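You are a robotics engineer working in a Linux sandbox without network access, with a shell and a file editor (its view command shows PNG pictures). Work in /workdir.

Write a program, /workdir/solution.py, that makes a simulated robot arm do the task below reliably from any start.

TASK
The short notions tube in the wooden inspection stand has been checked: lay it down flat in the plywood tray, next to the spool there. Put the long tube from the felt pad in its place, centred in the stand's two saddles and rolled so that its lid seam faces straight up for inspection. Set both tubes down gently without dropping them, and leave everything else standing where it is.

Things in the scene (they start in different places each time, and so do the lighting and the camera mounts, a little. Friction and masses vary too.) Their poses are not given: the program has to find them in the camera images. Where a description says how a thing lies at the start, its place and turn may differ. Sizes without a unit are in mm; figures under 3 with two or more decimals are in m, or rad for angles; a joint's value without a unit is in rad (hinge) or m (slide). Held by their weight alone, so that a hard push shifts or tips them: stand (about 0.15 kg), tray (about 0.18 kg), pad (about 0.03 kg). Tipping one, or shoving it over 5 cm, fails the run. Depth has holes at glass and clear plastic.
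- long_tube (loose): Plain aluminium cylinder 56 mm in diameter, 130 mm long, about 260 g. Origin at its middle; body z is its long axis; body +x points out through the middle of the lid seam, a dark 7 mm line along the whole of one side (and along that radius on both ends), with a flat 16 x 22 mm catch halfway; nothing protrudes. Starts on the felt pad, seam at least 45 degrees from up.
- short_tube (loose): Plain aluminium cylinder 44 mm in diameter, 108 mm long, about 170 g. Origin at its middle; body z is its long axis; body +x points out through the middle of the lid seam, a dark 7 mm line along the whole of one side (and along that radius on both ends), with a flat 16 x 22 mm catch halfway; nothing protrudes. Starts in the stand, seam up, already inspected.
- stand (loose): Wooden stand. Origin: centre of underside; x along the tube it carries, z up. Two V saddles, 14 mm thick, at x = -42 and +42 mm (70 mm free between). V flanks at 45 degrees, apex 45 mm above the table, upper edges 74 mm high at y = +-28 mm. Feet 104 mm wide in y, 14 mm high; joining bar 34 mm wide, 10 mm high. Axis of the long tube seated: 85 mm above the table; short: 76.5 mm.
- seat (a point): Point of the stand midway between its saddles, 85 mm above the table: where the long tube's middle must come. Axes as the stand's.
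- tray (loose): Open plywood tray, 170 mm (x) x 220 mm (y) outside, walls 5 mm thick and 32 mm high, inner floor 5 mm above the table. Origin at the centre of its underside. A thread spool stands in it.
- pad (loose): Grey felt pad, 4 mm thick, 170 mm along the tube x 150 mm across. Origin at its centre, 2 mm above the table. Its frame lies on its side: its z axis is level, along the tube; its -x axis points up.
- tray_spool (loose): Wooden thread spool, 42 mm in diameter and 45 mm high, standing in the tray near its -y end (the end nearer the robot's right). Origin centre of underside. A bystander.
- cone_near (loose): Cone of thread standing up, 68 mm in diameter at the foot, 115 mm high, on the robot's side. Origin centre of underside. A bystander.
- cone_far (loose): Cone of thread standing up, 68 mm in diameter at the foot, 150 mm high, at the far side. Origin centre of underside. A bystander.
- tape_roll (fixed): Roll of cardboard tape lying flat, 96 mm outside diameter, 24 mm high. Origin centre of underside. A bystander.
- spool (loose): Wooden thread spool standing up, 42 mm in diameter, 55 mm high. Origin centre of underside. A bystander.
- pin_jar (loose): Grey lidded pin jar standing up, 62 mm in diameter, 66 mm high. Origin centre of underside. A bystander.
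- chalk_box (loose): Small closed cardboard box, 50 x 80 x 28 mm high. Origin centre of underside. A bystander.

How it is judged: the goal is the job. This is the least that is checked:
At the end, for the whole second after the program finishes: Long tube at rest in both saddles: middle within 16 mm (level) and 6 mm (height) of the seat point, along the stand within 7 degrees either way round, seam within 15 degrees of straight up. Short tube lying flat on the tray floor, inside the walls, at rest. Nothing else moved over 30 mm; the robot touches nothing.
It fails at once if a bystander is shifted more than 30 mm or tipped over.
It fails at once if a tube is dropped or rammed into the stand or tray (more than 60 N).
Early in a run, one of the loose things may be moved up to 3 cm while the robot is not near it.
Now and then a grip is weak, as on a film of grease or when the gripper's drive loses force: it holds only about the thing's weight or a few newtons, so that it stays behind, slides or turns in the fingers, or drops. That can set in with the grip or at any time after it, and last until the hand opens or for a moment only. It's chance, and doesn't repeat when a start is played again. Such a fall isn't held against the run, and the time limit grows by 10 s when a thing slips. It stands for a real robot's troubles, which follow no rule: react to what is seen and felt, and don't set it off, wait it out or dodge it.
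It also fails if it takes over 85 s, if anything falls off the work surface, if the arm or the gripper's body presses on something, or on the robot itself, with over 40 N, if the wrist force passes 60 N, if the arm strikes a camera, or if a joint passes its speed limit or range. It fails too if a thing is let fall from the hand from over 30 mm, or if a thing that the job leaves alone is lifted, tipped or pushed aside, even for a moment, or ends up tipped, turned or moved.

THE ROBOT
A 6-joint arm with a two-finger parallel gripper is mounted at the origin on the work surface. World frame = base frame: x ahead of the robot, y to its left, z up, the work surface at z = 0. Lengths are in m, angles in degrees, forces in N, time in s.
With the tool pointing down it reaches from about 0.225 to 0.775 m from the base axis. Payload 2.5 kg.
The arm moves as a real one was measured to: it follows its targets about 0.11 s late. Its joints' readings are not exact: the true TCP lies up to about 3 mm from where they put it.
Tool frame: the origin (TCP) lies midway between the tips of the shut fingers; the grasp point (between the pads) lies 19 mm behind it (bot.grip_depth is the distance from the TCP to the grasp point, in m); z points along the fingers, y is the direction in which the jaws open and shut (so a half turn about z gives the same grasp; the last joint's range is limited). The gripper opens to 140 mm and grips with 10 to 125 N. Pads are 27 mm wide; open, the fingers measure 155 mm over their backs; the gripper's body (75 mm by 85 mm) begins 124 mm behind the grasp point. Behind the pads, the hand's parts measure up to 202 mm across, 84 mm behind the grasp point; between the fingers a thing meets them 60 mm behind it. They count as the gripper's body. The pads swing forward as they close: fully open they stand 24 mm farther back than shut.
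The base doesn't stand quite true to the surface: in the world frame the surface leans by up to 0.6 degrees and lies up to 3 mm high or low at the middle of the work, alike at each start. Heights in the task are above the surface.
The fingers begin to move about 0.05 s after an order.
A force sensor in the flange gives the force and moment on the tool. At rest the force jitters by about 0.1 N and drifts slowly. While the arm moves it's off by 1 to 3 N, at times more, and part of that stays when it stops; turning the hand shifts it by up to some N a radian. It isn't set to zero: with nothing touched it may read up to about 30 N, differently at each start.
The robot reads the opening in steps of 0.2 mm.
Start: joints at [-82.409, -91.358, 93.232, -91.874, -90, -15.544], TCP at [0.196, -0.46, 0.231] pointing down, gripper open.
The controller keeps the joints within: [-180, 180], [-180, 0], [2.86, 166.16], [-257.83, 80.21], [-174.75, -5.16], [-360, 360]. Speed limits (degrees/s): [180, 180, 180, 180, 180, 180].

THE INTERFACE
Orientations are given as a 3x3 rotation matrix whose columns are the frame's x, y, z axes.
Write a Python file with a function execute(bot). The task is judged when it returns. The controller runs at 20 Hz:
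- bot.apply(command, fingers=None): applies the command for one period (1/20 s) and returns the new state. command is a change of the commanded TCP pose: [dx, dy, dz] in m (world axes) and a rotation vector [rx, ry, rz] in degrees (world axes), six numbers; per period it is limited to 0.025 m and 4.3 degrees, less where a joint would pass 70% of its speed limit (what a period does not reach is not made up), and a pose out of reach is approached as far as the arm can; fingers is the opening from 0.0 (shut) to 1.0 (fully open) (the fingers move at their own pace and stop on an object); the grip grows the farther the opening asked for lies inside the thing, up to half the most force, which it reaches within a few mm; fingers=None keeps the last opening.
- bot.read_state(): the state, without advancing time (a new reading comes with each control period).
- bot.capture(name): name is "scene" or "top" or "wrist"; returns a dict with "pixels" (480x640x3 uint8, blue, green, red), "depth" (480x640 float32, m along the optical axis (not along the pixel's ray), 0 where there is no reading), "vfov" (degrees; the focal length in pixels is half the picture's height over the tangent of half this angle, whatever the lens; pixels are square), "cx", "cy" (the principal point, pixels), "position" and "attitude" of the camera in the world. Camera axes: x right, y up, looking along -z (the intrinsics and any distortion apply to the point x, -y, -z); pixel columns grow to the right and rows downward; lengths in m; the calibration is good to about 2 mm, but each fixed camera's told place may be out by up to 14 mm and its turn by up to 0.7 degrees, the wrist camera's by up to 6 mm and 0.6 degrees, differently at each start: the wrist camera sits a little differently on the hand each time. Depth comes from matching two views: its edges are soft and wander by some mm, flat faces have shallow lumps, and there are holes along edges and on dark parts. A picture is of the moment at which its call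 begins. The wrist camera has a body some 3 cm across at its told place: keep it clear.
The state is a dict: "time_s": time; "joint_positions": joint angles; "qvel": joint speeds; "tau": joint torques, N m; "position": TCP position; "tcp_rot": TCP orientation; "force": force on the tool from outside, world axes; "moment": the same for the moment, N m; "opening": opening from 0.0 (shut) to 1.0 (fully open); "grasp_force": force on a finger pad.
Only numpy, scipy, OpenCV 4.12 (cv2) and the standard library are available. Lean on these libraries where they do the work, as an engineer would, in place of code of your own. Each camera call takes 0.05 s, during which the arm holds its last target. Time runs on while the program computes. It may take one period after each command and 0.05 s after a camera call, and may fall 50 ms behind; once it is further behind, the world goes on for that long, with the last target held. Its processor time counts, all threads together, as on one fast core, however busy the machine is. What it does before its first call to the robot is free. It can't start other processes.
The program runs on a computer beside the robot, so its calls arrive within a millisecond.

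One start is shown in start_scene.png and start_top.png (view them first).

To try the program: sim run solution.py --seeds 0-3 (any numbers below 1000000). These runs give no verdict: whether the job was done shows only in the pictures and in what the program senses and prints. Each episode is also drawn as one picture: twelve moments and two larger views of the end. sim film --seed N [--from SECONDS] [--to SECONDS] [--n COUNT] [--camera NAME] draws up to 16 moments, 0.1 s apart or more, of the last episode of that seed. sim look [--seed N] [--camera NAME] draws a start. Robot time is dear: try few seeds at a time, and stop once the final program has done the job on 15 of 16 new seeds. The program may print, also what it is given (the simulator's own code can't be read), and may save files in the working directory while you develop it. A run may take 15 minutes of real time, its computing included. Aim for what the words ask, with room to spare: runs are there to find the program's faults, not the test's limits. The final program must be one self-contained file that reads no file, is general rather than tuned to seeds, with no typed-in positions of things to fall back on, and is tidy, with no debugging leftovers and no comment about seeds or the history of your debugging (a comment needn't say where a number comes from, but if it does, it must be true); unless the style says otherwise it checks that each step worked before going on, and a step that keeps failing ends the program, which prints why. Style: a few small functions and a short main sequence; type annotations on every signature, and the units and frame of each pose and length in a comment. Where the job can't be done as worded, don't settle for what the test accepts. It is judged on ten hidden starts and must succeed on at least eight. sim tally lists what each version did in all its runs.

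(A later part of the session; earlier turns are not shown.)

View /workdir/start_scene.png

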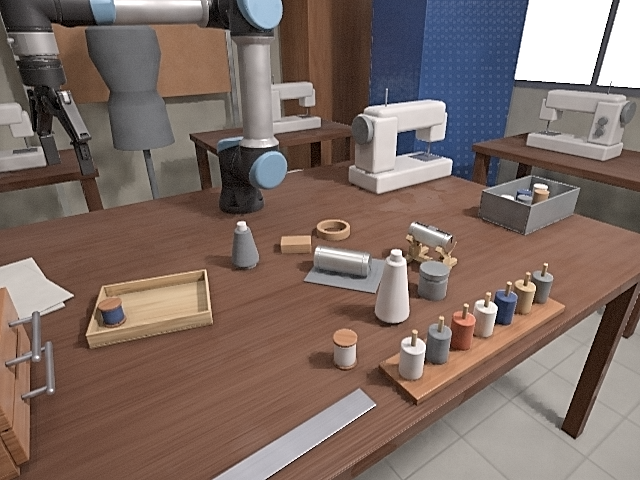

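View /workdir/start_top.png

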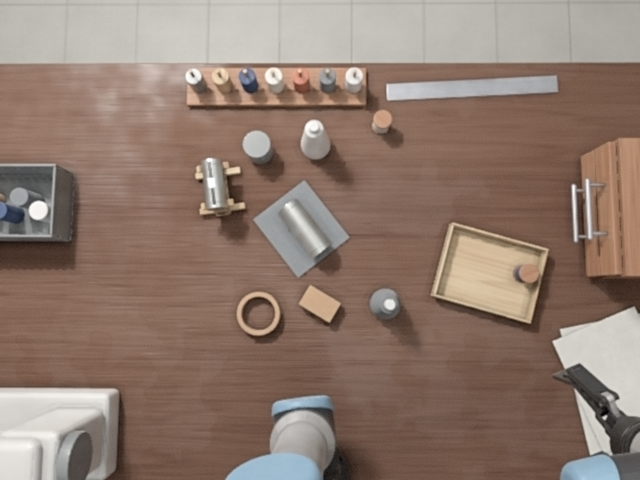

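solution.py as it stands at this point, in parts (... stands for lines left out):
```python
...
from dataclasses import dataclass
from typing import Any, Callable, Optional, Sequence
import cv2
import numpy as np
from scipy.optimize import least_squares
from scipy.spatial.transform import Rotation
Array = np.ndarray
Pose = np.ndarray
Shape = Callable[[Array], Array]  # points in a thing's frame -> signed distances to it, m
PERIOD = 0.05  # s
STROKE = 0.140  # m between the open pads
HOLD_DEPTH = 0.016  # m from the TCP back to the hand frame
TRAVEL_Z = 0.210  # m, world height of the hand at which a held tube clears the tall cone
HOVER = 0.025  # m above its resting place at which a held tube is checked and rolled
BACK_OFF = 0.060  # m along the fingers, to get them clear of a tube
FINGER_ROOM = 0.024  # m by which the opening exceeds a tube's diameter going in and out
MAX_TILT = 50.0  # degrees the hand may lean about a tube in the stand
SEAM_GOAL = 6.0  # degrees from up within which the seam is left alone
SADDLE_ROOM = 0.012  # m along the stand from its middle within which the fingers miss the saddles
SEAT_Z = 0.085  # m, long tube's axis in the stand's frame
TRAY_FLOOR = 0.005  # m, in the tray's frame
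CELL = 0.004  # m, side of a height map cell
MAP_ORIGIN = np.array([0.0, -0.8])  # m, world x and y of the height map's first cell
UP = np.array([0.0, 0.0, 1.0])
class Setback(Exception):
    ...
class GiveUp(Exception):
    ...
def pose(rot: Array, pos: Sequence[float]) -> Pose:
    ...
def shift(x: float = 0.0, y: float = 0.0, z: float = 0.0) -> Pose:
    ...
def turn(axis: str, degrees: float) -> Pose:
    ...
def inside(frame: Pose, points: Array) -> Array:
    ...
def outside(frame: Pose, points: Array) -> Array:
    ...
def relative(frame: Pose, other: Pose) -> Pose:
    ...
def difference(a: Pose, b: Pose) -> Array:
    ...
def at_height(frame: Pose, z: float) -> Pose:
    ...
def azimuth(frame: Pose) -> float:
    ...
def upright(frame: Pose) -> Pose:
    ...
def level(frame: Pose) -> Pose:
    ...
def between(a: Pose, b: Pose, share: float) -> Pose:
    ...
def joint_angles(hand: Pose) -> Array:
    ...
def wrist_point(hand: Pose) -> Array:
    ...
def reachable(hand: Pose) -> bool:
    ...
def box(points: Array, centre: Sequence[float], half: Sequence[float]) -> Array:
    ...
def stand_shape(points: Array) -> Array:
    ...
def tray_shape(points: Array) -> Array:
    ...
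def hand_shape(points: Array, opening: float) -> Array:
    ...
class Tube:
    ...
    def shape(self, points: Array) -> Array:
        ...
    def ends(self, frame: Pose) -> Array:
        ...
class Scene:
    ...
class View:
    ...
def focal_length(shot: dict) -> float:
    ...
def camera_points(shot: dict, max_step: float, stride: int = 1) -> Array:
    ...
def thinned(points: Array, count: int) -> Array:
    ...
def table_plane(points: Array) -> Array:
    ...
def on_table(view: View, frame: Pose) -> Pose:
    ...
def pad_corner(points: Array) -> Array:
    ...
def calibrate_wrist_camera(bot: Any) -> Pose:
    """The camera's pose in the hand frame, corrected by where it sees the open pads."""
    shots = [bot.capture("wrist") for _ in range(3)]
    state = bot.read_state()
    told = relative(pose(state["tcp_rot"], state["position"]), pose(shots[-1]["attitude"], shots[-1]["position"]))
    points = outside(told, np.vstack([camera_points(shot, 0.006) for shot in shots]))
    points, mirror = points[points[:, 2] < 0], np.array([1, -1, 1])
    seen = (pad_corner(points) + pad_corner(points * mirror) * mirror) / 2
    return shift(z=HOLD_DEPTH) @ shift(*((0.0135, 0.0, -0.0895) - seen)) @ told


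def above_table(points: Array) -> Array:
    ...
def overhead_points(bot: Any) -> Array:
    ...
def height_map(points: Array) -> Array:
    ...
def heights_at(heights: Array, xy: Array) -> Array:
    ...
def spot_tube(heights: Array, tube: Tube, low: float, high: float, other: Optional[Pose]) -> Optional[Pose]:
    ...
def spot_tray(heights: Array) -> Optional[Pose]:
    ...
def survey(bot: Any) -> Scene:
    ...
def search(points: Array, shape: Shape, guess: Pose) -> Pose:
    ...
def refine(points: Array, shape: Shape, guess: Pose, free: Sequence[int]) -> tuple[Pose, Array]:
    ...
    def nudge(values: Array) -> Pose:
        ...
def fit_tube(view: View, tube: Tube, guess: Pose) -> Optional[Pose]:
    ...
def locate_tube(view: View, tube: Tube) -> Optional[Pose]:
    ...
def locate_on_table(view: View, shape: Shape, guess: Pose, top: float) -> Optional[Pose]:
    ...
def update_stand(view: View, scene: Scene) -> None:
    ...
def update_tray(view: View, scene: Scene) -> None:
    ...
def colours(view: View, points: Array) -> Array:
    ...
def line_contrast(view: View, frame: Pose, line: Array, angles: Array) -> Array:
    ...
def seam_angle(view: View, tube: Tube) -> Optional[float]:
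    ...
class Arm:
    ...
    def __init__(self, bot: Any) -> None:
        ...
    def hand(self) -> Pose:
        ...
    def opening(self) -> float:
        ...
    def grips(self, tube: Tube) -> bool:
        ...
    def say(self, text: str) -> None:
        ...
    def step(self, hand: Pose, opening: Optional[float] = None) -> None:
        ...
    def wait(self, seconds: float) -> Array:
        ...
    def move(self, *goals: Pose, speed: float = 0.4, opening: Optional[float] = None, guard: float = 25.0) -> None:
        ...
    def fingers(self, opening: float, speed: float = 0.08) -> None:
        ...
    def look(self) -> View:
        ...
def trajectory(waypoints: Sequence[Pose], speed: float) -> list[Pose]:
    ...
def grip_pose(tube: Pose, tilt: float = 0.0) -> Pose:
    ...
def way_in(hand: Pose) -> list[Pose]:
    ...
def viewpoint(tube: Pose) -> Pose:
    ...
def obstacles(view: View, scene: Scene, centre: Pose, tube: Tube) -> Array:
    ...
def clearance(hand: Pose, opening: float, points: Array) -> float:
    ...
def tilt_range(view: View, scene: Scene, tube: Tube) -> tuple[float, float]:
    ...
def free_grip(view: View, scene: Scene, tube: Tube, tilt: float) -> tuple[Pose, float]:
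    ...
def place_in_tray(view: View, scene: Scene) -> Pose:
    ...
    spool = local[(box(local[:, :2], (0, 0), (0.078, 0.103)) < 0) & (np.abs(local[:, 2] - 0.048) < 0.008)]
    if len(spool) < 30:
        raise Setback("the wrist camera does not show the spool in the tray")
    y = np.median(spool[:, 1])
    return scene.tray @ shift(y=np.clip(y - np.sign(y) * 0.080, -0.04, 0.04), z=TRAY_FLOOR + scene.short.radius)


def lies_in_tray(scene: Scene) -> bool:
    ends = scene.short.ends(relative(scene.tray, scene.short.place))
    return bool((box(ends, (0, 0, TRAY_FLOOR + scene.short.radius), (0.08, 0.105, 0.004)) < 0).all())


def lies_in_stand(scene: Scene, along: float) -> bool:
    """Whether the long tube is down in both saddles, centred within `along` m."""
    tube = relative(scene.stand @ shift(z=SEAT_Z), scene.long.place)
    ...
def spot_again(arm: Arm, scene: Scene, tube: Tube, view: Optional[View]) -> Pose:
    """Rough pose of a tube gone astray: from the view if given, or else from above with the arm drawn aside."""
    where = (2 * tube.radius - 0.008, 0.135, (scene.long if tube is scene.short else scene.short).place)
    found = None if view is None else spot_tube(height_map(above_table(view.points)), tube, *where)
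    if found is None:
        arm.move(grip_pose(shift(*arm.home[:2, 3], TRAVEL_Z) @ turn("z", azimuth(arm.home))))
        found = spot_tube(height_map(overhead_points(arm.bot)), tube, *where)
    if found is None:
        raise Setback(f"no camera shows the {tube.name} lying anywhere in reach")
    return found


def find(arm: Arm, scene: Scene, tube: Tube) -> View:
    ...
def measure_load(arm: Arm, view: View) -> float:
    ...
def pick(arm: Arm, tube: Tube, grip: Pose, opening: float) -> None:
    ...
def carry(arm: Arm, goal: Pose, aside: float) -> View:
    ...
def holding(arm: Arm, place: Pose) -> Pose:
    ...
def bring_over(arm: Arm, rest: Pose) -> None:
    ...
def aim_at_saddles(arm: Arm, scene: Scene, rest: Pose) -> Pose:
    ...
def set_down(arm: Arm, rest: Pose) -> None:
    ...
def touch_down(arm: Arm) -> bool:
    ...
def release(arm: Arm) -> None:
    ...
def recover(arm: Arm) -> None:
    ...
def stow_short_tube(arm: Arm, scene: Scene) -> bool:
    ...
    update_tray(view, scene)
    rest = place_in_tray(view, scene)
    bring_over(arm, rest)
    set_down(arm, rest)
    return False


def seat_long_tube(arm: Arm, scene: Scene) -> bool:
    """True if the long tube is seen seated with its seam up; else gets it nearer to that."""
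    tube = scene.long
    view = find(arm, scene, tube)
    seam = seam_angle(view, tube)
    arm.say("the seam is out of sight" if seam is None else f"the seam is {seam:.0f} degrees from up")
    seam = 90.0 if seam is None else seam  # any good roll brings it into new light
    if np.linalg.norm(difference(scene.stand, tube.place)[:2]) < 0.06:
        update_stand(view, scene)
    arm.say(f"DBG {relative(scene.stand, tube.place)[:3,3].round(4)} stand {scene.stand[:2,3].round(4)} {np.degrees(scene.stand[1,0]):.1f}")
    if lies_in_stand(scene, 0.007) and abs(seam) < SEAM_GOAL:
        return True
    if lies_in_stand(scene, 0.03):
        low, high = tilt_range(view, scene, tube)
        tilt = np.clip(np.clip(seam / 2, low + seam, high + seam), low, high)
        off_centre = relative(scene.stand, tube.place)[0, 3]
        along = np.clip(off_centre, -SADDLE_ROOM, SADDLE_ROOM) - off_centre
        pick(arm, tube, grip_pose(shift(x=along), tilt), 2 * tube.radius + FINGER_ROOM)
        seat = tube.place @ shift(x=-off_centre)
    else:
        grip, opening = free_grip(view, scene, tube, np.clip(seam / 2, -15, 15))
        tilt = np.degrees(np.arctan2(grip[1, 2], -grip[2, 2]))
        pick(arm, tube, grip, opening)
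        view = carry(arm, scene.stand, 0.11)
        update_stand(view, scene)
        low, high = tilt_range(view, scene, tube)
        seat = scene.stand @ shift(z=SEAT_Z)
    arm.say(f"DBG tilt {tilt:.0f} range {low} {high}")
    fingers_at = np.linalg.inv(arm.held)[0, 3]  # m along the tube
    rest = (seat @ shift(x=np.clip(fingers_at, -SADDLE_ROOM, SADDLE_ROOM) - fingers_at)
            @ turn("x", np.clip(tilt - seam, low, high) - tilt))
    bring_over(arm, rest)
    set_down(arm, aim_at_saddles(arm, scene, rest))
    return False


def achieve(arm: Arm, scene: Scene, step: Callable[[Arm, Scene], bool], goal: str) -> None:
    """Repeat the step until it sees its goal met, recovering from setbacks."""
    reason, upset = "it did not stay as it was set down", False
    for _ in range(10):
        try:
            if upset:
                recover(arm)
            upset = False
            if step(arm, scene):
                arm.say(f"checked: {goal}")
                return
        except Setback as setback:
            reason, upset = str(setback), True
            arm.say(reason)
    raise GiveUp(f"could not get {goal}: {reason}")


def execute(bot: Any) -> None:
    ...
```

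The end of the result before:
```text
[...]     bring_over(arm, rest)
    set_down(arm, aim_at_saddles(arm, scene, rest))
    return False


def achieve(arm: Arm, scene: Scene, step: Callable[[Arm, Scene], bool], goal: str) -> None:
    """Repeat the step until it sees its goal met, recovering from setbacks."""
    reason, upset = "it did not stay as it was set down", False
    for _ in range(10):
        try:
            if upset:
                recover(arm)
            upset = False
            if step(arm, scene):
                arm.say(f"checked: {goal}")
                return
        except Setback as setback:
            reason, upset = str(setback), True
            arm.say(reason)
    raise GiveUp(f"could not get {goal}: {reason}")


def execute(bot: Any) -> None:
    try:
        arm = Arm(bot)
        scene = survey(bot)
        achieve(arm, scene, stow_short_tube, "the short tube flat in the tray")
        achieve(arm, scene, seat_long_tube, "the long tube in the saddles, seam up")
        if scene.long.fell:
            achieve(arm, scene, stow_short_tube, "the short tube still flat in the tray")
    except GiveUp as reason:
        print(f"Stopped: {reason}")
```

```bash
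cd /workdir; python3 - <<'E'
s=open('solution.py').read()
s=''.join(l for l in s.splitlines(True) if 'DBG' not in l)
def rep(a,b):
    global s
    assert a in s,a
    s=s.replace(a,b)
i=s.index("def seat_long_tube");j=s.index("def achieve")
s=s[:i]+'''def lay_in_saddles(arm: Arm, scene: Scene, seat: Pose, roll: float) -> None:
    """Set the load down at `seat`, rolled by degrees about its x, with the fingers between the saddles."""
    fingers_at = np.linalg.inv(arm.held)[0, 3]  # m along the tube
    rest = seat @ shift(x=np.clip(fingers_at, -SADDLE_ROOM, SADDLE_ROOM) - fingers_at) @ turn("x", roll)
    bring_over(arm, rest)
    set_down(arm, aim_at_saddles(arm, scene, rest))


def fetch_long_tube(arm: Arm, scene: Scene, view: View, seam: float) -> None:
    """Take the long tube to the stand, undoing as much of `seam` (degrees from up) as there is room for."""
    tube = scene.long
    grip, opening = free_grip(view, scene, tube, np.clip(seam / 2, -PAD_TILT, PAD_TILT))
    tilt = np.degrees(np.arctan2(grip[1, 2], -grip[2, 2]))
    pick(arm, tube, grip, opening)
    view = carry(arm, scene.stand, 0.11)
    update_stand(view, scene)
    low, high = tilt_range(view, scene, tube)
    lay_in_saddles(arm, scene, scene.stand @ shift(z=SEAT_Z), np.clip(tilt - seam, low, high) - tilt)


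def roll_long_tube(arm: Arm, scene: Scene, view: View, seam: float) -> None:
    """Centre the long tube in the stand, undoing as much of `seam` (degrees from up) as there is room for."""
    tube = scene.long
    low, high = tilt_range(view, scene, tube)
    tilt = np.clip(np.clip(seam / 2, low + seam, high + seam), low, high)
    off_centre = relative(scene.stand, tube.place)[0, 3]  # m along the stand
    along = np.clip(off_centre, -SADDLE_ROOM, SADDLE_ROOM) - off_centre
    pick(arm, tube, grip_pose(shift(x=along), tilt), 2 * tube.radius + FINGER_ROOM)
    lay_in_saddles(arm, scene, tube.place @ shift(x=-off_centre), np.clip(tilt - seam, low, high) - tilt)


def seat_long_tube(arm: Arm, scene: Scene) -> bool:
    """True if the long tube is seen seated with its seam up; else gets it nearer to that."""
    view = find(arm, scene, scene.long)
    seam = seam_angle(view, scene.long)
    arm.say("the seam is out of sight" if seam is None else f"the seam is {seam:.0f} degrees from up")
    if seam is None:
        seam = 90.0  # any large roll brings it into new light
    if np.linalg.norm(difference(scene.stand, scene.long.place)[:2]) < 0.06:
        update_stand(view, scene)
    if lies_in_stand(scene, 0.005) and abs(seam) < SEAM_GOAL:
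        return True
    if lies_in_stand(scene, 0.03):
        roll_long_tube(arm, scene, view, seam)
    else:
        fetch_long_tube(arm, scene, view, seam)
    return False


'''+s[j:]
rep("SEAM_GOAL =","PAD_TILT = 15.0  # degrees it may lean about the long tube on the pad or table\nSEAM_GOAL =")
rep("    return shift(z=HOLD_DEPTH) @ shift(*((0.0135, 0.0, -0.0895) - seen)) @ told","    true = (0.0135, 0.0, -0.0895)  # m, tool frame: midway between the two corners\n    return shift(z=HOLD_DEPTH) @ shift(*(true - seen)) @ told")
rep("def lies_in_tray(scene: Scene) -> bool:\n","def lies_in_tray(scene: Scene) -> bool:\n    \"\"\"Whether the short tube lies flat on the tray's floor with both ends inside the walls.\"\"\"\n")
rep('''    """Rough pose of a tube gone astray: from the view if given, or else from above with the arm drawn aside."""''','''    """Rough pose of a stray tube: from the view if given, else from above with the arm drawn aside."""''')
open('solution.py','w').write(s)
E
sed -n '1,/^# -* skills/p' solution.py | sed -n '1,60p;180,520p'; awk 'length>120' solution.py; wc -l solution.py
```

```bash
cd /workdir; rm -f data/run_*; sim run solution.py --seeds 100-107
```

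```text
"""Lay the short tube in the tray, then seat the long tube in the stand, seam up.

Units: m, degrees, N, s. A Pose is a 4x4 matrix in the world frame unless its
comment names another frame. Points are n x 3, in the world frame likewise.
Frames:
  hand         the tool's axes, at the place between the pads where a tube's middle is held
  tube         at its middle; x along it, away from the robot; z as near up as may be
  stand, tray  at the centre of the underside; x away from the robot; z up

The top camera finds things roughly and the wrist camera measures them. The seam
is rolled up by gripping the tube with the hand tilted one way about the tube's
axis and setting it in the saddles tilted the other way, as often as needed.
"""
from dataclasses import dataclass
from typing import Any, Callable, Optional, Sequence

import cv2
import numpy as np
from scipy.optimize import least_squares
from scipy.spatial.transform import Rotation

Array = np.ndarray
Pose = np.ndarray
Shape = Callable[[Array], Array]  # points in a thing's frame -> signed distances to it, m

PERIOD = 0.05  # s
STROKE = 0.140  # m between the open pads
HOLD_DEPTH = 0.016  # m from the TCP back to the hand frame
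TRAVEL_Z = 0.210  # m, world height of the hand at which a held tube clears the tall cone
HOVER = 0.025  # m above its resting place at which a held tube is checked and rolled
BACK_OFF = 0.060  # m along the fingers, to get them clear of a tube
FINGER_ROOM = 0.024  # m by which the opening exceeds a tube's diameter going in and out
MAX_TILT = 50.0  # degrees the hand may lean about a tube in the stand
PAD_TILT = 15.0  # degrees it may lean about the long tube on the pad or table
SEAM_GOAL = 6.0  # degrees from up within which the seam is left alone
SADDLE_ROOM = 0.012  # m along the stand from its middle within which the fingers miss the saddles
SEAT_Z = 0.085  # m, long tube's axis in the stand's frame
TRAY_FLOOR = 0.005  # m, in the tray's frame
CELL = 0.004  # m, side of a height map cell
MAP_ORIGIN = np.array([0.0, -0.8])  # m, world x and y of the height map's first cell
UP = np.array([0.0, 0.0, 1.0])


class Setback(Exception):
    """A step did not work; it may be tried again after a fresh look."""


class GiveUp(Exception):
    """The job cannot be finished."""


# ---------------------------------------------------------------- geometry

def pose(rot: Array, pos: Sequence[float]) -> Pose:
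    out = np.eye(4)
    out[:3, :3], out[:3, 3] = rot, pos
    return out


def shift(x: float = 0.0, y: float = 0.0, z: float = 0.0) -> Pose:
                   box(folded, (0.075, 0, -0.225), (0.022, 0.022, 0.022)),
                   box(folded, (0, 0, -0.330), (0.060, 0.060, 0.085))], axis=0)


@dataclass
class Tube:
    name: str
    radius: float  # m
    length: float  # m
    place: Optional[Pose] = None  # where it is believed to lie, or last lay
    fell: bool = False  # whether it has been lost from high up

    def shape(self, points: Array) -> Array:
        flat = np.stack([points[..., 0], np.hypot(points[..., 1], points[..., 2])], -1)
        return box(flat, (0, 0), (self.length / 2, self.radius))

    def ends(self, frame: Pose) -> Array:
        """The middles of the two ends (m) with the tube at `frame`."""
        return outside(frame, np.array([[-0.5, 0, 0], [0.5, 0, 0]]) * self.length)


@dataclass
class Scene:
    short: Tube
    long: Tube
    stand: Pose
    tray: Pose
    overhead: Array  # the top camera's points, z above the table


@dataclass
class View:
    shot: dict  # as bot.capture gives it
    camera: Pose
    hand: Pose
    points: Array  # all that the picture shows but the hand


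# ---------------------------------------------------------------- perception

def focal_length(shot: dict) -> float:
    """In pixels."""
    return shot["depth"].shape[0] / 2 / np.tan(np.radians(shot["vfov"]) / 2)


def camera_points(shot: dict, max_step: float, stride: int = 1) -> Array:
    """Points in the camera's frame, but for those at depth steps over max_step, m."""
    depth, kernel = shot["depth"], np.ones((3, 3), np.uint8)
    step = cv2.dilate(depth, kernel) - cv2.erode(np.where(depth > 0, depth, np.float32(9)), kernel)
    rows, cols = np.nonzero(((depth > 0) & (step < max_step))[::stride, ::stride])
    rows, cols, f = rows * stride, cols * stride, focal_length(shot)
    return np.c_[(cols - shot["cx"]) / f, (shot["cy"] - rows) / f, -np.ones(len(rows))] * depth[rows, cols, None]


def thinned(points: Array, count: int) -> Array:
    return points[::max(1, len(points) // count)]


def table_plane(points: Array) -> Array:
    """(a, b, c) of the table's surface z = a x + b y + c, m."""
    points = thinned(points[np.abs(points[:, 2]) < 0.04], 3000)
    terms = np.c_[points[:, :2], np.ones(len(points))]
    plane = np.array([0.0, 0.0, np.median(points[:, 2])])
    for gate in (0.015, 0.008, 0.004, 0.003, 0.002, 0.002):
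        on = np.abs(terms @ plane - points[:, 2]) < gate
        plane = np.linalg.lstsq(terms[on], points[on, 2], rcond=None)[0]
    return plane


def on_table(view: View, frame: Pose) -> Pose:
    """The frame's place and heading, brought down flat on the table seen in the view."""
    plane = table_plane(view.points)
    lean = Rotation.from_rotvec([plane[1], -plane[0], 0]).as_matrix()
    return pose(lean @ level(frame)[:3, :3], (*frame[:2, 3], plane @ (*frame[:2, 3], 1)))


def pad_corner(points: Array) -> Array:
    """Corner of the open +y pad (camera side, inner face, root); m, tool frame throughout."""
    x, y, z = points.T
    blade = (np.abs(y - STROKE / 2) < 0.010) & (np.abs(z + 0.060) < 0.020) & (np.abs(x) < 0.025)
    edge = np.percentile(x[blade], 95)
    inner = np.median(y[blade & (np.abs(x - edge + 0.0065) < 0.0035)])
    rim = np.abs(y - inner - 0.003) < 0.002
    side = np.median(x[blade & rim & (x > edge - 0.003)])
    root = z[rim & (np.abs(x - side + 0.0035) < 0.0025) & (np.abs(z + 0.090) < 0.010)]
    crowd = np.exp(-((root[:, None] - root) / 0.0006) ** 2).sum(axis=1)
    return np.array([side, inner, root[crowd.argmax()]])


def calibrate_wrist_camera(bot: Any) -> Pose:
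    """The camera's pose in the hand frame, corrected by where it sees the open pads."""
    shots = [bot.capture("wrist") for _ in range(3)]
    state = bot.read_state()
    told = relative(pose(state["tcp_rot"], state["position"]), pose(shots[-1]["attitude"], shots[-1]["position"]))
    points = outside(told, np.vstack([camera_points(shot, 0.006) for shot in shots]))
    points, mirror = points[points[:, 2] < 0], np.array([1, -1, 1])
    seen = (pad_corner(points) + pad_corner(points * mirror) * mirror) / 2
    true = (0.0135, 0.0, -0.0895)  # m, tool frame: midway between the two corners
    return shift(z=HOLD_DEPTH) @ shift(*(true - seen)) @ told


def above_table(points: Array) -> Array:
    """Those of the points that the height map covers, with z made the height above the table, m."""
    points = points[(np.abs(points[:, 0] - 0.45) < 0.45) & (np.abs(points[:, 1]) < 0.79)]
    plane = table_plane(points)
    points[:, 2] -= points[:, :2] @ plane[:2] + plane[2]
    return points


def overhead_points(bot: Any) -> Array:
    """The top camera's points, with z above the table, m."""
    shot = bot.capture("top")
    return above_table(outside(pose(shot["attitude"], shot["position"]), camera_points(shot, 1.0)))


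def height_map(points: Array) -> Array:
    """Height above the table (m) of each cell; rows run along x."""
    heights = np.zeros((230, 400), np.float32)
    cells = np.round((points[:, :2] - MAP_ORIGIN) / CELL).astype(int)
    np.maximum.at(heights, tuple(cells.T), points[:, 2].astype(np.float32))
    return heights


def heights_at(heights: Array, xy: Array) -> Array:
    cells = ((xy - MAP_ORIGIN) / CELL).astype(np.float32)
    return cv2.remap(heights, cells[..., 1], cells[..., 0], cv2.INTER_NEAREST)


def spot_tube(heights: Array, tube: Tube, low: float, high: float, other: Optional[Pose]) -> Optional[Pose]:
    """Rough pose of the tube, level or leaning, whose top is `low` to `high` m up and which is not at `other`."""
    by_furniture = cv2.dilate(cv2.medianBlur(heights, 3), np.ones((41, 41), np.uint8)) > 0.18
    xy = np.argwhere((heights > low) & (heights < high) & ~by_furniture) * CELL + MAP_ORIGIN
    xy = xy[(xy[:, 0] > 0.25) & (np.hypot(*xy.T) < 0.80)]
    if other is not None:
        xy = xy[np.hypot(*(xy - other[:2, 3]).T) > 0.035]
    r, end = tube.radius, tube.length / 2
    along = np.linspace(-1, 1, 9) * (end - 0.013)
    body = np.array([(a, b * r) for a in along for b in (-0.55, 0, 0.55)])
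    around = np.array([(a, s * (r + 0.010)) for a in along[1:-1] for s in (-1, 1)]
                      + [(s * (end + 0.012), b * r) for s in (-1, 1) for b in np.linspace(-0.5, 0.5, 5)])
    best, found = 0.5, None
    for yaw in range(-90, 90, 6) if len(xy) else ():
        rot = turn("z", yaw)[:2, :2]
        axis = heights_at(heights, xy[:, None] + body @ rot.T) - np.sqrt(r * r - body[:, 1] ** 2)
        slope = np.clip(axis @ body[:, :1] / (body[:, 0] @ body[:, 0]), -0.5, 0.5)
        axis -= slope * body[:, 0]
        z = np.median(axis, axis=1, keepdims=True)
        beside = heights_at(heights, xy[:, None] + around @ rot.T) - z - slope * around[:, 0]
        cost = np.minimum(np.abs(axis - z) / 0.008, 1).mean(1) + np.clip((beside / r + 0.1) / 0.8, 0, 1).mean(1)
        cost[(z + r - np.abs(slope) * along[-1] < low)[:, 0]] = np.inf
        i = cost.argmin()
        if cost[i] < best:
            best = cost[i]
            found = upright(shift(*xy[i], z[i, 0]) @ turn("z", yaw) @ turn("y", -np.degrees(np.arctan(slope[i, 0]))))
    return found


def spot_tray(heights: Array) -> Optional[Pose]:
    """Rough pose of the tray: the best match for a thin raised rectangle."""
    grid = np.mgrid[-38:39, -38:39].transpose(1, 2, 0) * CELL
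    xy = np.indices(heights.shape).transpose(1, 2, 0) * CELL + MAP_ORIGIN
    in_reach = np.abs(np.linalg.norm(xy, axis=-1) - 0.52) < 0.27
    best, found = 0.005, None
    for yaw in range(-88, 90, 4):
        gap = np.abs(box(grid @ turn("z", yaw)[:2, :2], (0, 0), (0.0825, 0.1075)))
        wall, beside = gap < 0.004, np.abs(gap - 0.014) < 0.004
        kernel = (wall / wall.sum() - beside / beside.sum()).astype(np.float32)
        score = cv2.filter2D(np.minimum(heights, 0.02), -1, kernel) * in_reach
        if score.max() > best:
            best, found = score.max(), upright(shift(*xy.reshape(-1, 2)[score.argmax()]) @ turn("z", yaw))
    return found


def survey(bot: Any) -> Scene:
    """Find the tubes, stand and tray roughly. The short tube marks the stand."""
    short, long = Tube("short tube", 0.022, 0.108), Tube("long tube", 0.028, 0.130)
    for _ in range(3):
        points = overhead_points(bot)
        heights = height_map(points)
        short.place = spot_tube(heights, short, 0.088, 0.110, None)
        long.place = spot_tube(heights, long, 0.048, 0.072, short.place)
        tray = spot_tray(heights)
        if all(found is not None for found in (short.place, long.place, tray)):
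            short.place, long.place = level(short.place), level(long.place)
            return Scene(short, long, at_height(short.place, 0.0), tray, points)
    raise GiveUp("the top camera does not show both tubes and the tray")


def search(points: Array, shape: Shape, guess: Pose) -> Pose:
    """The shift (up to 56 mm) and slight turn of `guess` in its xy plane that explains most points."""
    local = inside(guess, points)
    local = thinned(local[shape(local) < 0.07], 200)
    moves = np.mgrid[-8:9, -8:9, :1].reshape(3, -1).T * 0.007
    turns = [turn("z", yaw) for yaw in (-8, 0, 8)]
    score = [np.exp(-(shape(inside(t, local) - moves[:, None]) / 0.006) ** 2).sum(axis=1) for t in turns]
    i, j = np.unravel_index(np.argmax(score), np.shape(score))
    return guess @ turns[i] @ shift(*moves[j])


def refine(points: Array, shape: Shape, guess: Pose, free: Sequence[int]) -> tuple[Pose, Array]:
    """Fit the `free` ones of x, y, z, rx, ry, rz. Gives the pose and, in its frame, the points on the shape."""
    def nudge(values: Array) -> Pose:
        full = np.zeros(6)
        full[list(free)] = values
        return pose(Rotation.from_rotvec(full[3:] * 20).as_matrix(), full[:3])

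    points = points[shape(inside(guess, points)) < 0.03]
    for gate in (0.012, 0.006, 0.003):
        local = inside(guess, points)
        local = thinned(local[np.abs(shape(local)) < gate], 800)
        if len(local) < 30:
            break
        guess = guess @ nudge(least_squares(lambda v: shape(inside(nudge(v), local)), np.zeros(len(free)),
                                            loss="soft_l1", f_scale=gate / 5, x_scale=0.001, max_nfev=15).x)
    local = inside(guess, points)
    return guess, local[np.abs(shape(local)) < 0.002]


def fit_tube(view: View, tube: Tube, guess: Pose) -> Optional[Pose]:
    """The tube's pose near `guess`, whose roll is kept; None unless its side is seen well.

    The side gives the axis; the end nearer the camera gives the place along it.
    """
    pipe = Tube(tube.name, tube.radius, tube.length + 0.06)
    local = inside(guess, view.points)
    near = pipe.shape(local) < 0.02
    facing = local[:, 1:] @ inside(guess, view.camera[:3, 3])[1:] > 0
    middle = np.abs(local[:, 0]) < tube.length / 2 - 0.012
    found, _ = refine(view.points[near & facing & middle], pipe.shape, guess, (1, 2, 4, 5))
    local, eye = inside(found, view.points[near]), inside(found, view.camera[:3, 3])[1:]
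    gap = pipe.shape(local)
    ridge = local[:, 1:] @ eye / np.linalg.norm(eye) > 0.7 * tube.radius
    along = np.sort(local[ridge & (np.abs(gap) < 0.0018), 0])
    along = max(np.split(along, np.flatnonzero(np.diff(along) > 0.004) + 1), key=len)
    if len(along) < 200:
        return None
    first, last = np.percentile(along, (0.5, 99.5))
    side = ridge & (local[:, 0] > first) & (local[:, 0] < last) & (gap < 0.005)
    if not 0.8 * tube.length < last - first < tube.length + 0.008 or len(along) < 0.75 * side.sum():
        return None
    face = local[(gap < -0.006) & (np.abs(local[:, 0] - first) < 0.005), 0]
    return found @ shift(x=(np.median(face) if len(face) > 40 else first) + tube.length / 2)


def locate_tube(view: View, tube: Tube) -> Optional[Pose]:
    """The tube's pose near where it is believed to lie, if it is there."""
    points = view.points[view.points[:, 2] > tube.place[2, 3] - tube.radius / 2]
    found = fit_tube(view, tube, search(points, tube.shape, tube.place))
    return None if found is None else upright(found)


def locate_on_table(view: View, shape: Shape, guess: Pose, top: float) -> Optional[Pose]:
    """The pose near `guess` of a thing that stands on the table and is up to `top` m high."""
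    guess = on_table(view, guess)
    height = inside(guess, view.points)[:, 2]
    points = view.points[(height > 0.009) & (height < top)]
    found, hits = refine(points, shape, search(points, shape, guess), (0, 1, 5))
    quarters = np.histogram2d(hits[:, 0], hits[:, 1], bins=([-1, 0, 1], [-1, 0, 1]))[0]
    return found if (quarters > 15).sum() >= 3 else None


def update_stand(view: View, scene: Scene) -> None:
    found = locate_on_table(view, stand_shape, scene.stand, 0.078)
    if found is None:
        raise Setback("the wrist camera does not show the stand")
    scene.stand = found


def update_tray(view: View, scene: Scene) -> None:
    found = locate_on_table(view, tray_shape, scene.tray, 0.036)
    if found is None:
        raise Setback("the wrist camera does not show the tray")
    scene.tray = found


def colours(view: View, points: Array) -> Array:
    """The picture's log blue, green and red at an a x b x 3 array of world points (m)."""
    local, f = inside(view.camera, points), focal_length(view.shot)
    cols = (view.shot["cx"] - f * local[..., 0] / local[..., 2]).astype(np.float32)
    rows = (view.shot["cy"] + f * local[..., 1] / local[..., 2]).astype(np.float32)
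    return np.log(cv2.remap(view.shot["pixels"], cols, rows, cv2.INTER_LINEAR) + 10.0)


def line_contrast(view: View, frame: Pose, line: Array, angles: Array) -> Array:
    """How far a 7 mm line stands out from both its borders when rolled by each angle.

    `line` holds points (m) in the xz plane of the tube's `frame`; angles are degrees about its x.
    Glare can make the dark seam the brighter, so that counts too, but for less.
    """
    rolls = Rotation.from_euler("x", angles[:, None], degrees=True).as_matrix().transpose(0, 2, 1)
    left, *middle, right = [colours(view, outside(frame, (line + (0, y, 0)) @ rolls))
                            for y in (-0.0055, -0.0025, 0.0, 0.0025, 0.0055)]
    middle = np.mean(middle, axis=0)
    darker = (np.minimum(left, right) - middle).mean(axis=1).max(axis=1)
    brighter = (middle - np.maximum(left, right)).mean(axis=1).max(axis=1)
    return np.maximum(np.maximum(darker, 0.3 * brighter), 0)


def seam_angle(view: View, tube: Tube) -> Optional[float]:
    """Degrees about the tube's x axis from up to the seam, read on its near end and side."""
    angles = np.arange(-180.0, 180.0)
    radius = np.array([(-tube.length / 2, 0, r * tube.radius) for r in np.linspace(0.25, 0.85, 12)])
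    side = np.array([(s * x, 0, tube.radius) for s in (-1, 1) for x in np.linspace(0.016, 0.048, 10)])
    on_end = np.mean([line_contrast(view, tube.place @ shift(x=x), radius, angles) for x in (-0.001, 0, 0.001)], axis=0)
    on_side = line_contrast(view, tube.place, side, angles) * (np.abs(angles) < 55)
    score = on_end + np.minimum(on_side, 3 * on_end.max())
    if on_end.max() < 0.025:
        return None
    offsets = (angles - angles[score.argmax()] + 180) % 360 - 180
    weights = np.maximum(score - score.max() / 2, 0) * (np.abs(offsets) < 15)
    return float(angles[score.argmax()] + np.average(offsets, weights=weights))


# ---------------------------------------------------------------- the arm

class Arm:
    """Smooth, force-guarded moves of the hand frame; the fingers; the wrist camera."""

    def __init__(self, bot: Any) -> None:
        self.bot = bot
        self.camera = calibrate_wrist_camera(bot)  # in the hand frame
        self.state = bot.read_state()
        self.target = self.home = self.hand()
        self.load: Optional[Tube] = None
        self.held = np.eye(4)  # the load's pose in the hand frame

    def hand(self) -> Pose:
        return pose(self.state["tcp_rot"], self.state["position"]) @ shift(z=-HOLD_DEPTH)

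    def opening(self) -> float:
        """Gap between the pads, m."""
        return self.state["opening"] * STROKE

    def grips(self, tube: Tube) -> bool:
        """Whether the opening fits the tube; at full force it reads about 3 mm less than the diameter."""
        return -0.0065 < self.opening() - 2 * tube.radius < 0.004

    def say(self, text: str) -> None:
        print(f"{self.state['time_s']:5.1f} s  {text}")

    def step(self, hand: Pose, opening: Optional[float] = None) -> None:
943 solution.py
```

```text
seed 100: ran (47.63 s, 1.68 s of it while the program computed)
  peaks (forces smoothed over 0.04 s; joint_speed as a share of its limit): {'wrist_N': 8.3, 'joint_speed': 0.54}
  printed:
     14.7 s  checked: the short tube flat in the tray
     16.1 s  the seam is -46 degrees from up
     29.8 s  the seam is -12 degrees from up
     33.5 s  the long tube slid in the fingers
     36.5 s  the seam is -12 degrees from up
     46.2 s  the seam is -1 degrees from up
     46.2 s  checked: the long tube in the saddles, seam up
seed 101: ran (42.55 s, 1.35 s of it while the program computed)
  peaks (forces smoothed over 0.04 s; joint_speed as a share of its limit): {'wrist_N': 7.76, 'joint_speed': 0.55}
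  printed:
     15.2 s  checked: the short tube flat in the tray
     17.4 s  the seam is 150 degrees from up
     30.1 s  the seam is 88 degrees from up
     41.1 s  the seam is -1 degrees from up
     41.1 s  checked: the long tube in the saddles, seam up
seed 102: ran (43.38 s, 1.18 s of it while the program computed)
  peaks (forces smoothed over 0.04 s; joint_speed as a share of its limit): {'wrist_N': 7.15, 'joint_speed': 0.52}
  printed:
     17.7 s  checked: the short tube flat in the tray
     19.3 s  the seam is -68 degrees from up
     32.3 s  the seam is -17 degrees from up
     42.0 s  the seam is -1 degrees from up
     42.0 s  checked: the long tube in the saddles, seam up
seed 103: ran (43.4 s, 1.3 s of it while the program computed)
  peaks (forces smoothed over 0.04 s; joint_speed as a share of its limit): {'wrist_N': 9.52, 'joint_speed': 0.54}
  printed:
     15.6 s  checked: the short tube flat in the tray
     17.3 s  the seam is 114 degrees from up
     31.7 s  the seam is 48 degrees from up
     42.0 s  the seam is 1 degrees from up
     42.0 s  checked: the long tube in the saddles, seam up
seed 104: ran (44.49 s, 1.44 s of it while the program computed)
  peaks (forces smoothed over 0.04 s; joint_speed as a share of its limit): {'wrist_N': 7.09, 'joint_speed': 0.55}
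  printed:
     16.1 s  checked: the short tube flat in the tray
     17.6 s  the seam is 119 degrees from up
     31.6 s  the seam is 84 degrees from up
     43.0 s  the seam is -1 degrees from up
     43.0 s  checked: the long tube in the saddles, seam up
seed 105: ran (53.42 s, 1.67 s of it while the program computed)
  peaks (forces smoothed over 0.04 s; joint_speed as a share of its limit): {'wrist_N': 10.09, 'joint_speed': 0.55}
  printed:
     16.6 s  checked: the short tube flat in the tray
     18.3 s  the seam is 169 degrees from up
     31.1 s  the seam is 106 degrees from up
     42.4 s  the seam is 19 degrees from up
     52.0 s  the seam is 0 degrees from up
     52.0 s  checked: the long tube in the saddles, seam up
seed 106: ran (43.87 s, 1.97 s of it while the program computed)
  peaks (forces smoothed over 0.04 s; joint_speed as a share of its limit): {'wrist_N': 7.5, 'joint_speed': 0.55}
  printed:
     15.6 s  checked: the short tube flat in the tray
     17.1 s  the seam is -124 degrees from up
     31.4 s  the seam is -70 degrees from up
     42.5 s  the seam is 2 degrees from up
     42.5 s  checked: the long tube in the saddles, seam up
seed 107: ran (41.49 s, 1.49 s of it while the program computed)
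  peaks (forces smoothed over 0.04 s; joint_speed as a share of its limit): {'wrist_N': 11.86, 'joint_speed': 0.55}
  printed:
     15.0 s  checked: the short tube flat in the tray
     17.0 s  the seam is 121 degrees from up
     29.9 s  the seam is 53 degrees from up
     40.1 s  the seam is 2 degrees from up
     40.1 s  checked: the long tube in the saddles, seam up
seed 100 drawn, picture: /workdir/pics/film_36_100.png
seed 101 drawn, picture: /workdir/pics/film_36_101.png
seed 102 drawn, picture: /workdir/pics/film_36_102.png
seed 103 drawn, picture: /workdir/pics/film_36_103.png
seed 104 drawn, picture: /workdir/pics/film_36_104.png
seed 105 drawn, picture: /workdir/pics/film_36_105.png
seed 106 drawn, picture: /workdir/pics/film_36_106.png
seed 107 drawn, picture: /workdir/pics/film_36_107.png
8 run
```

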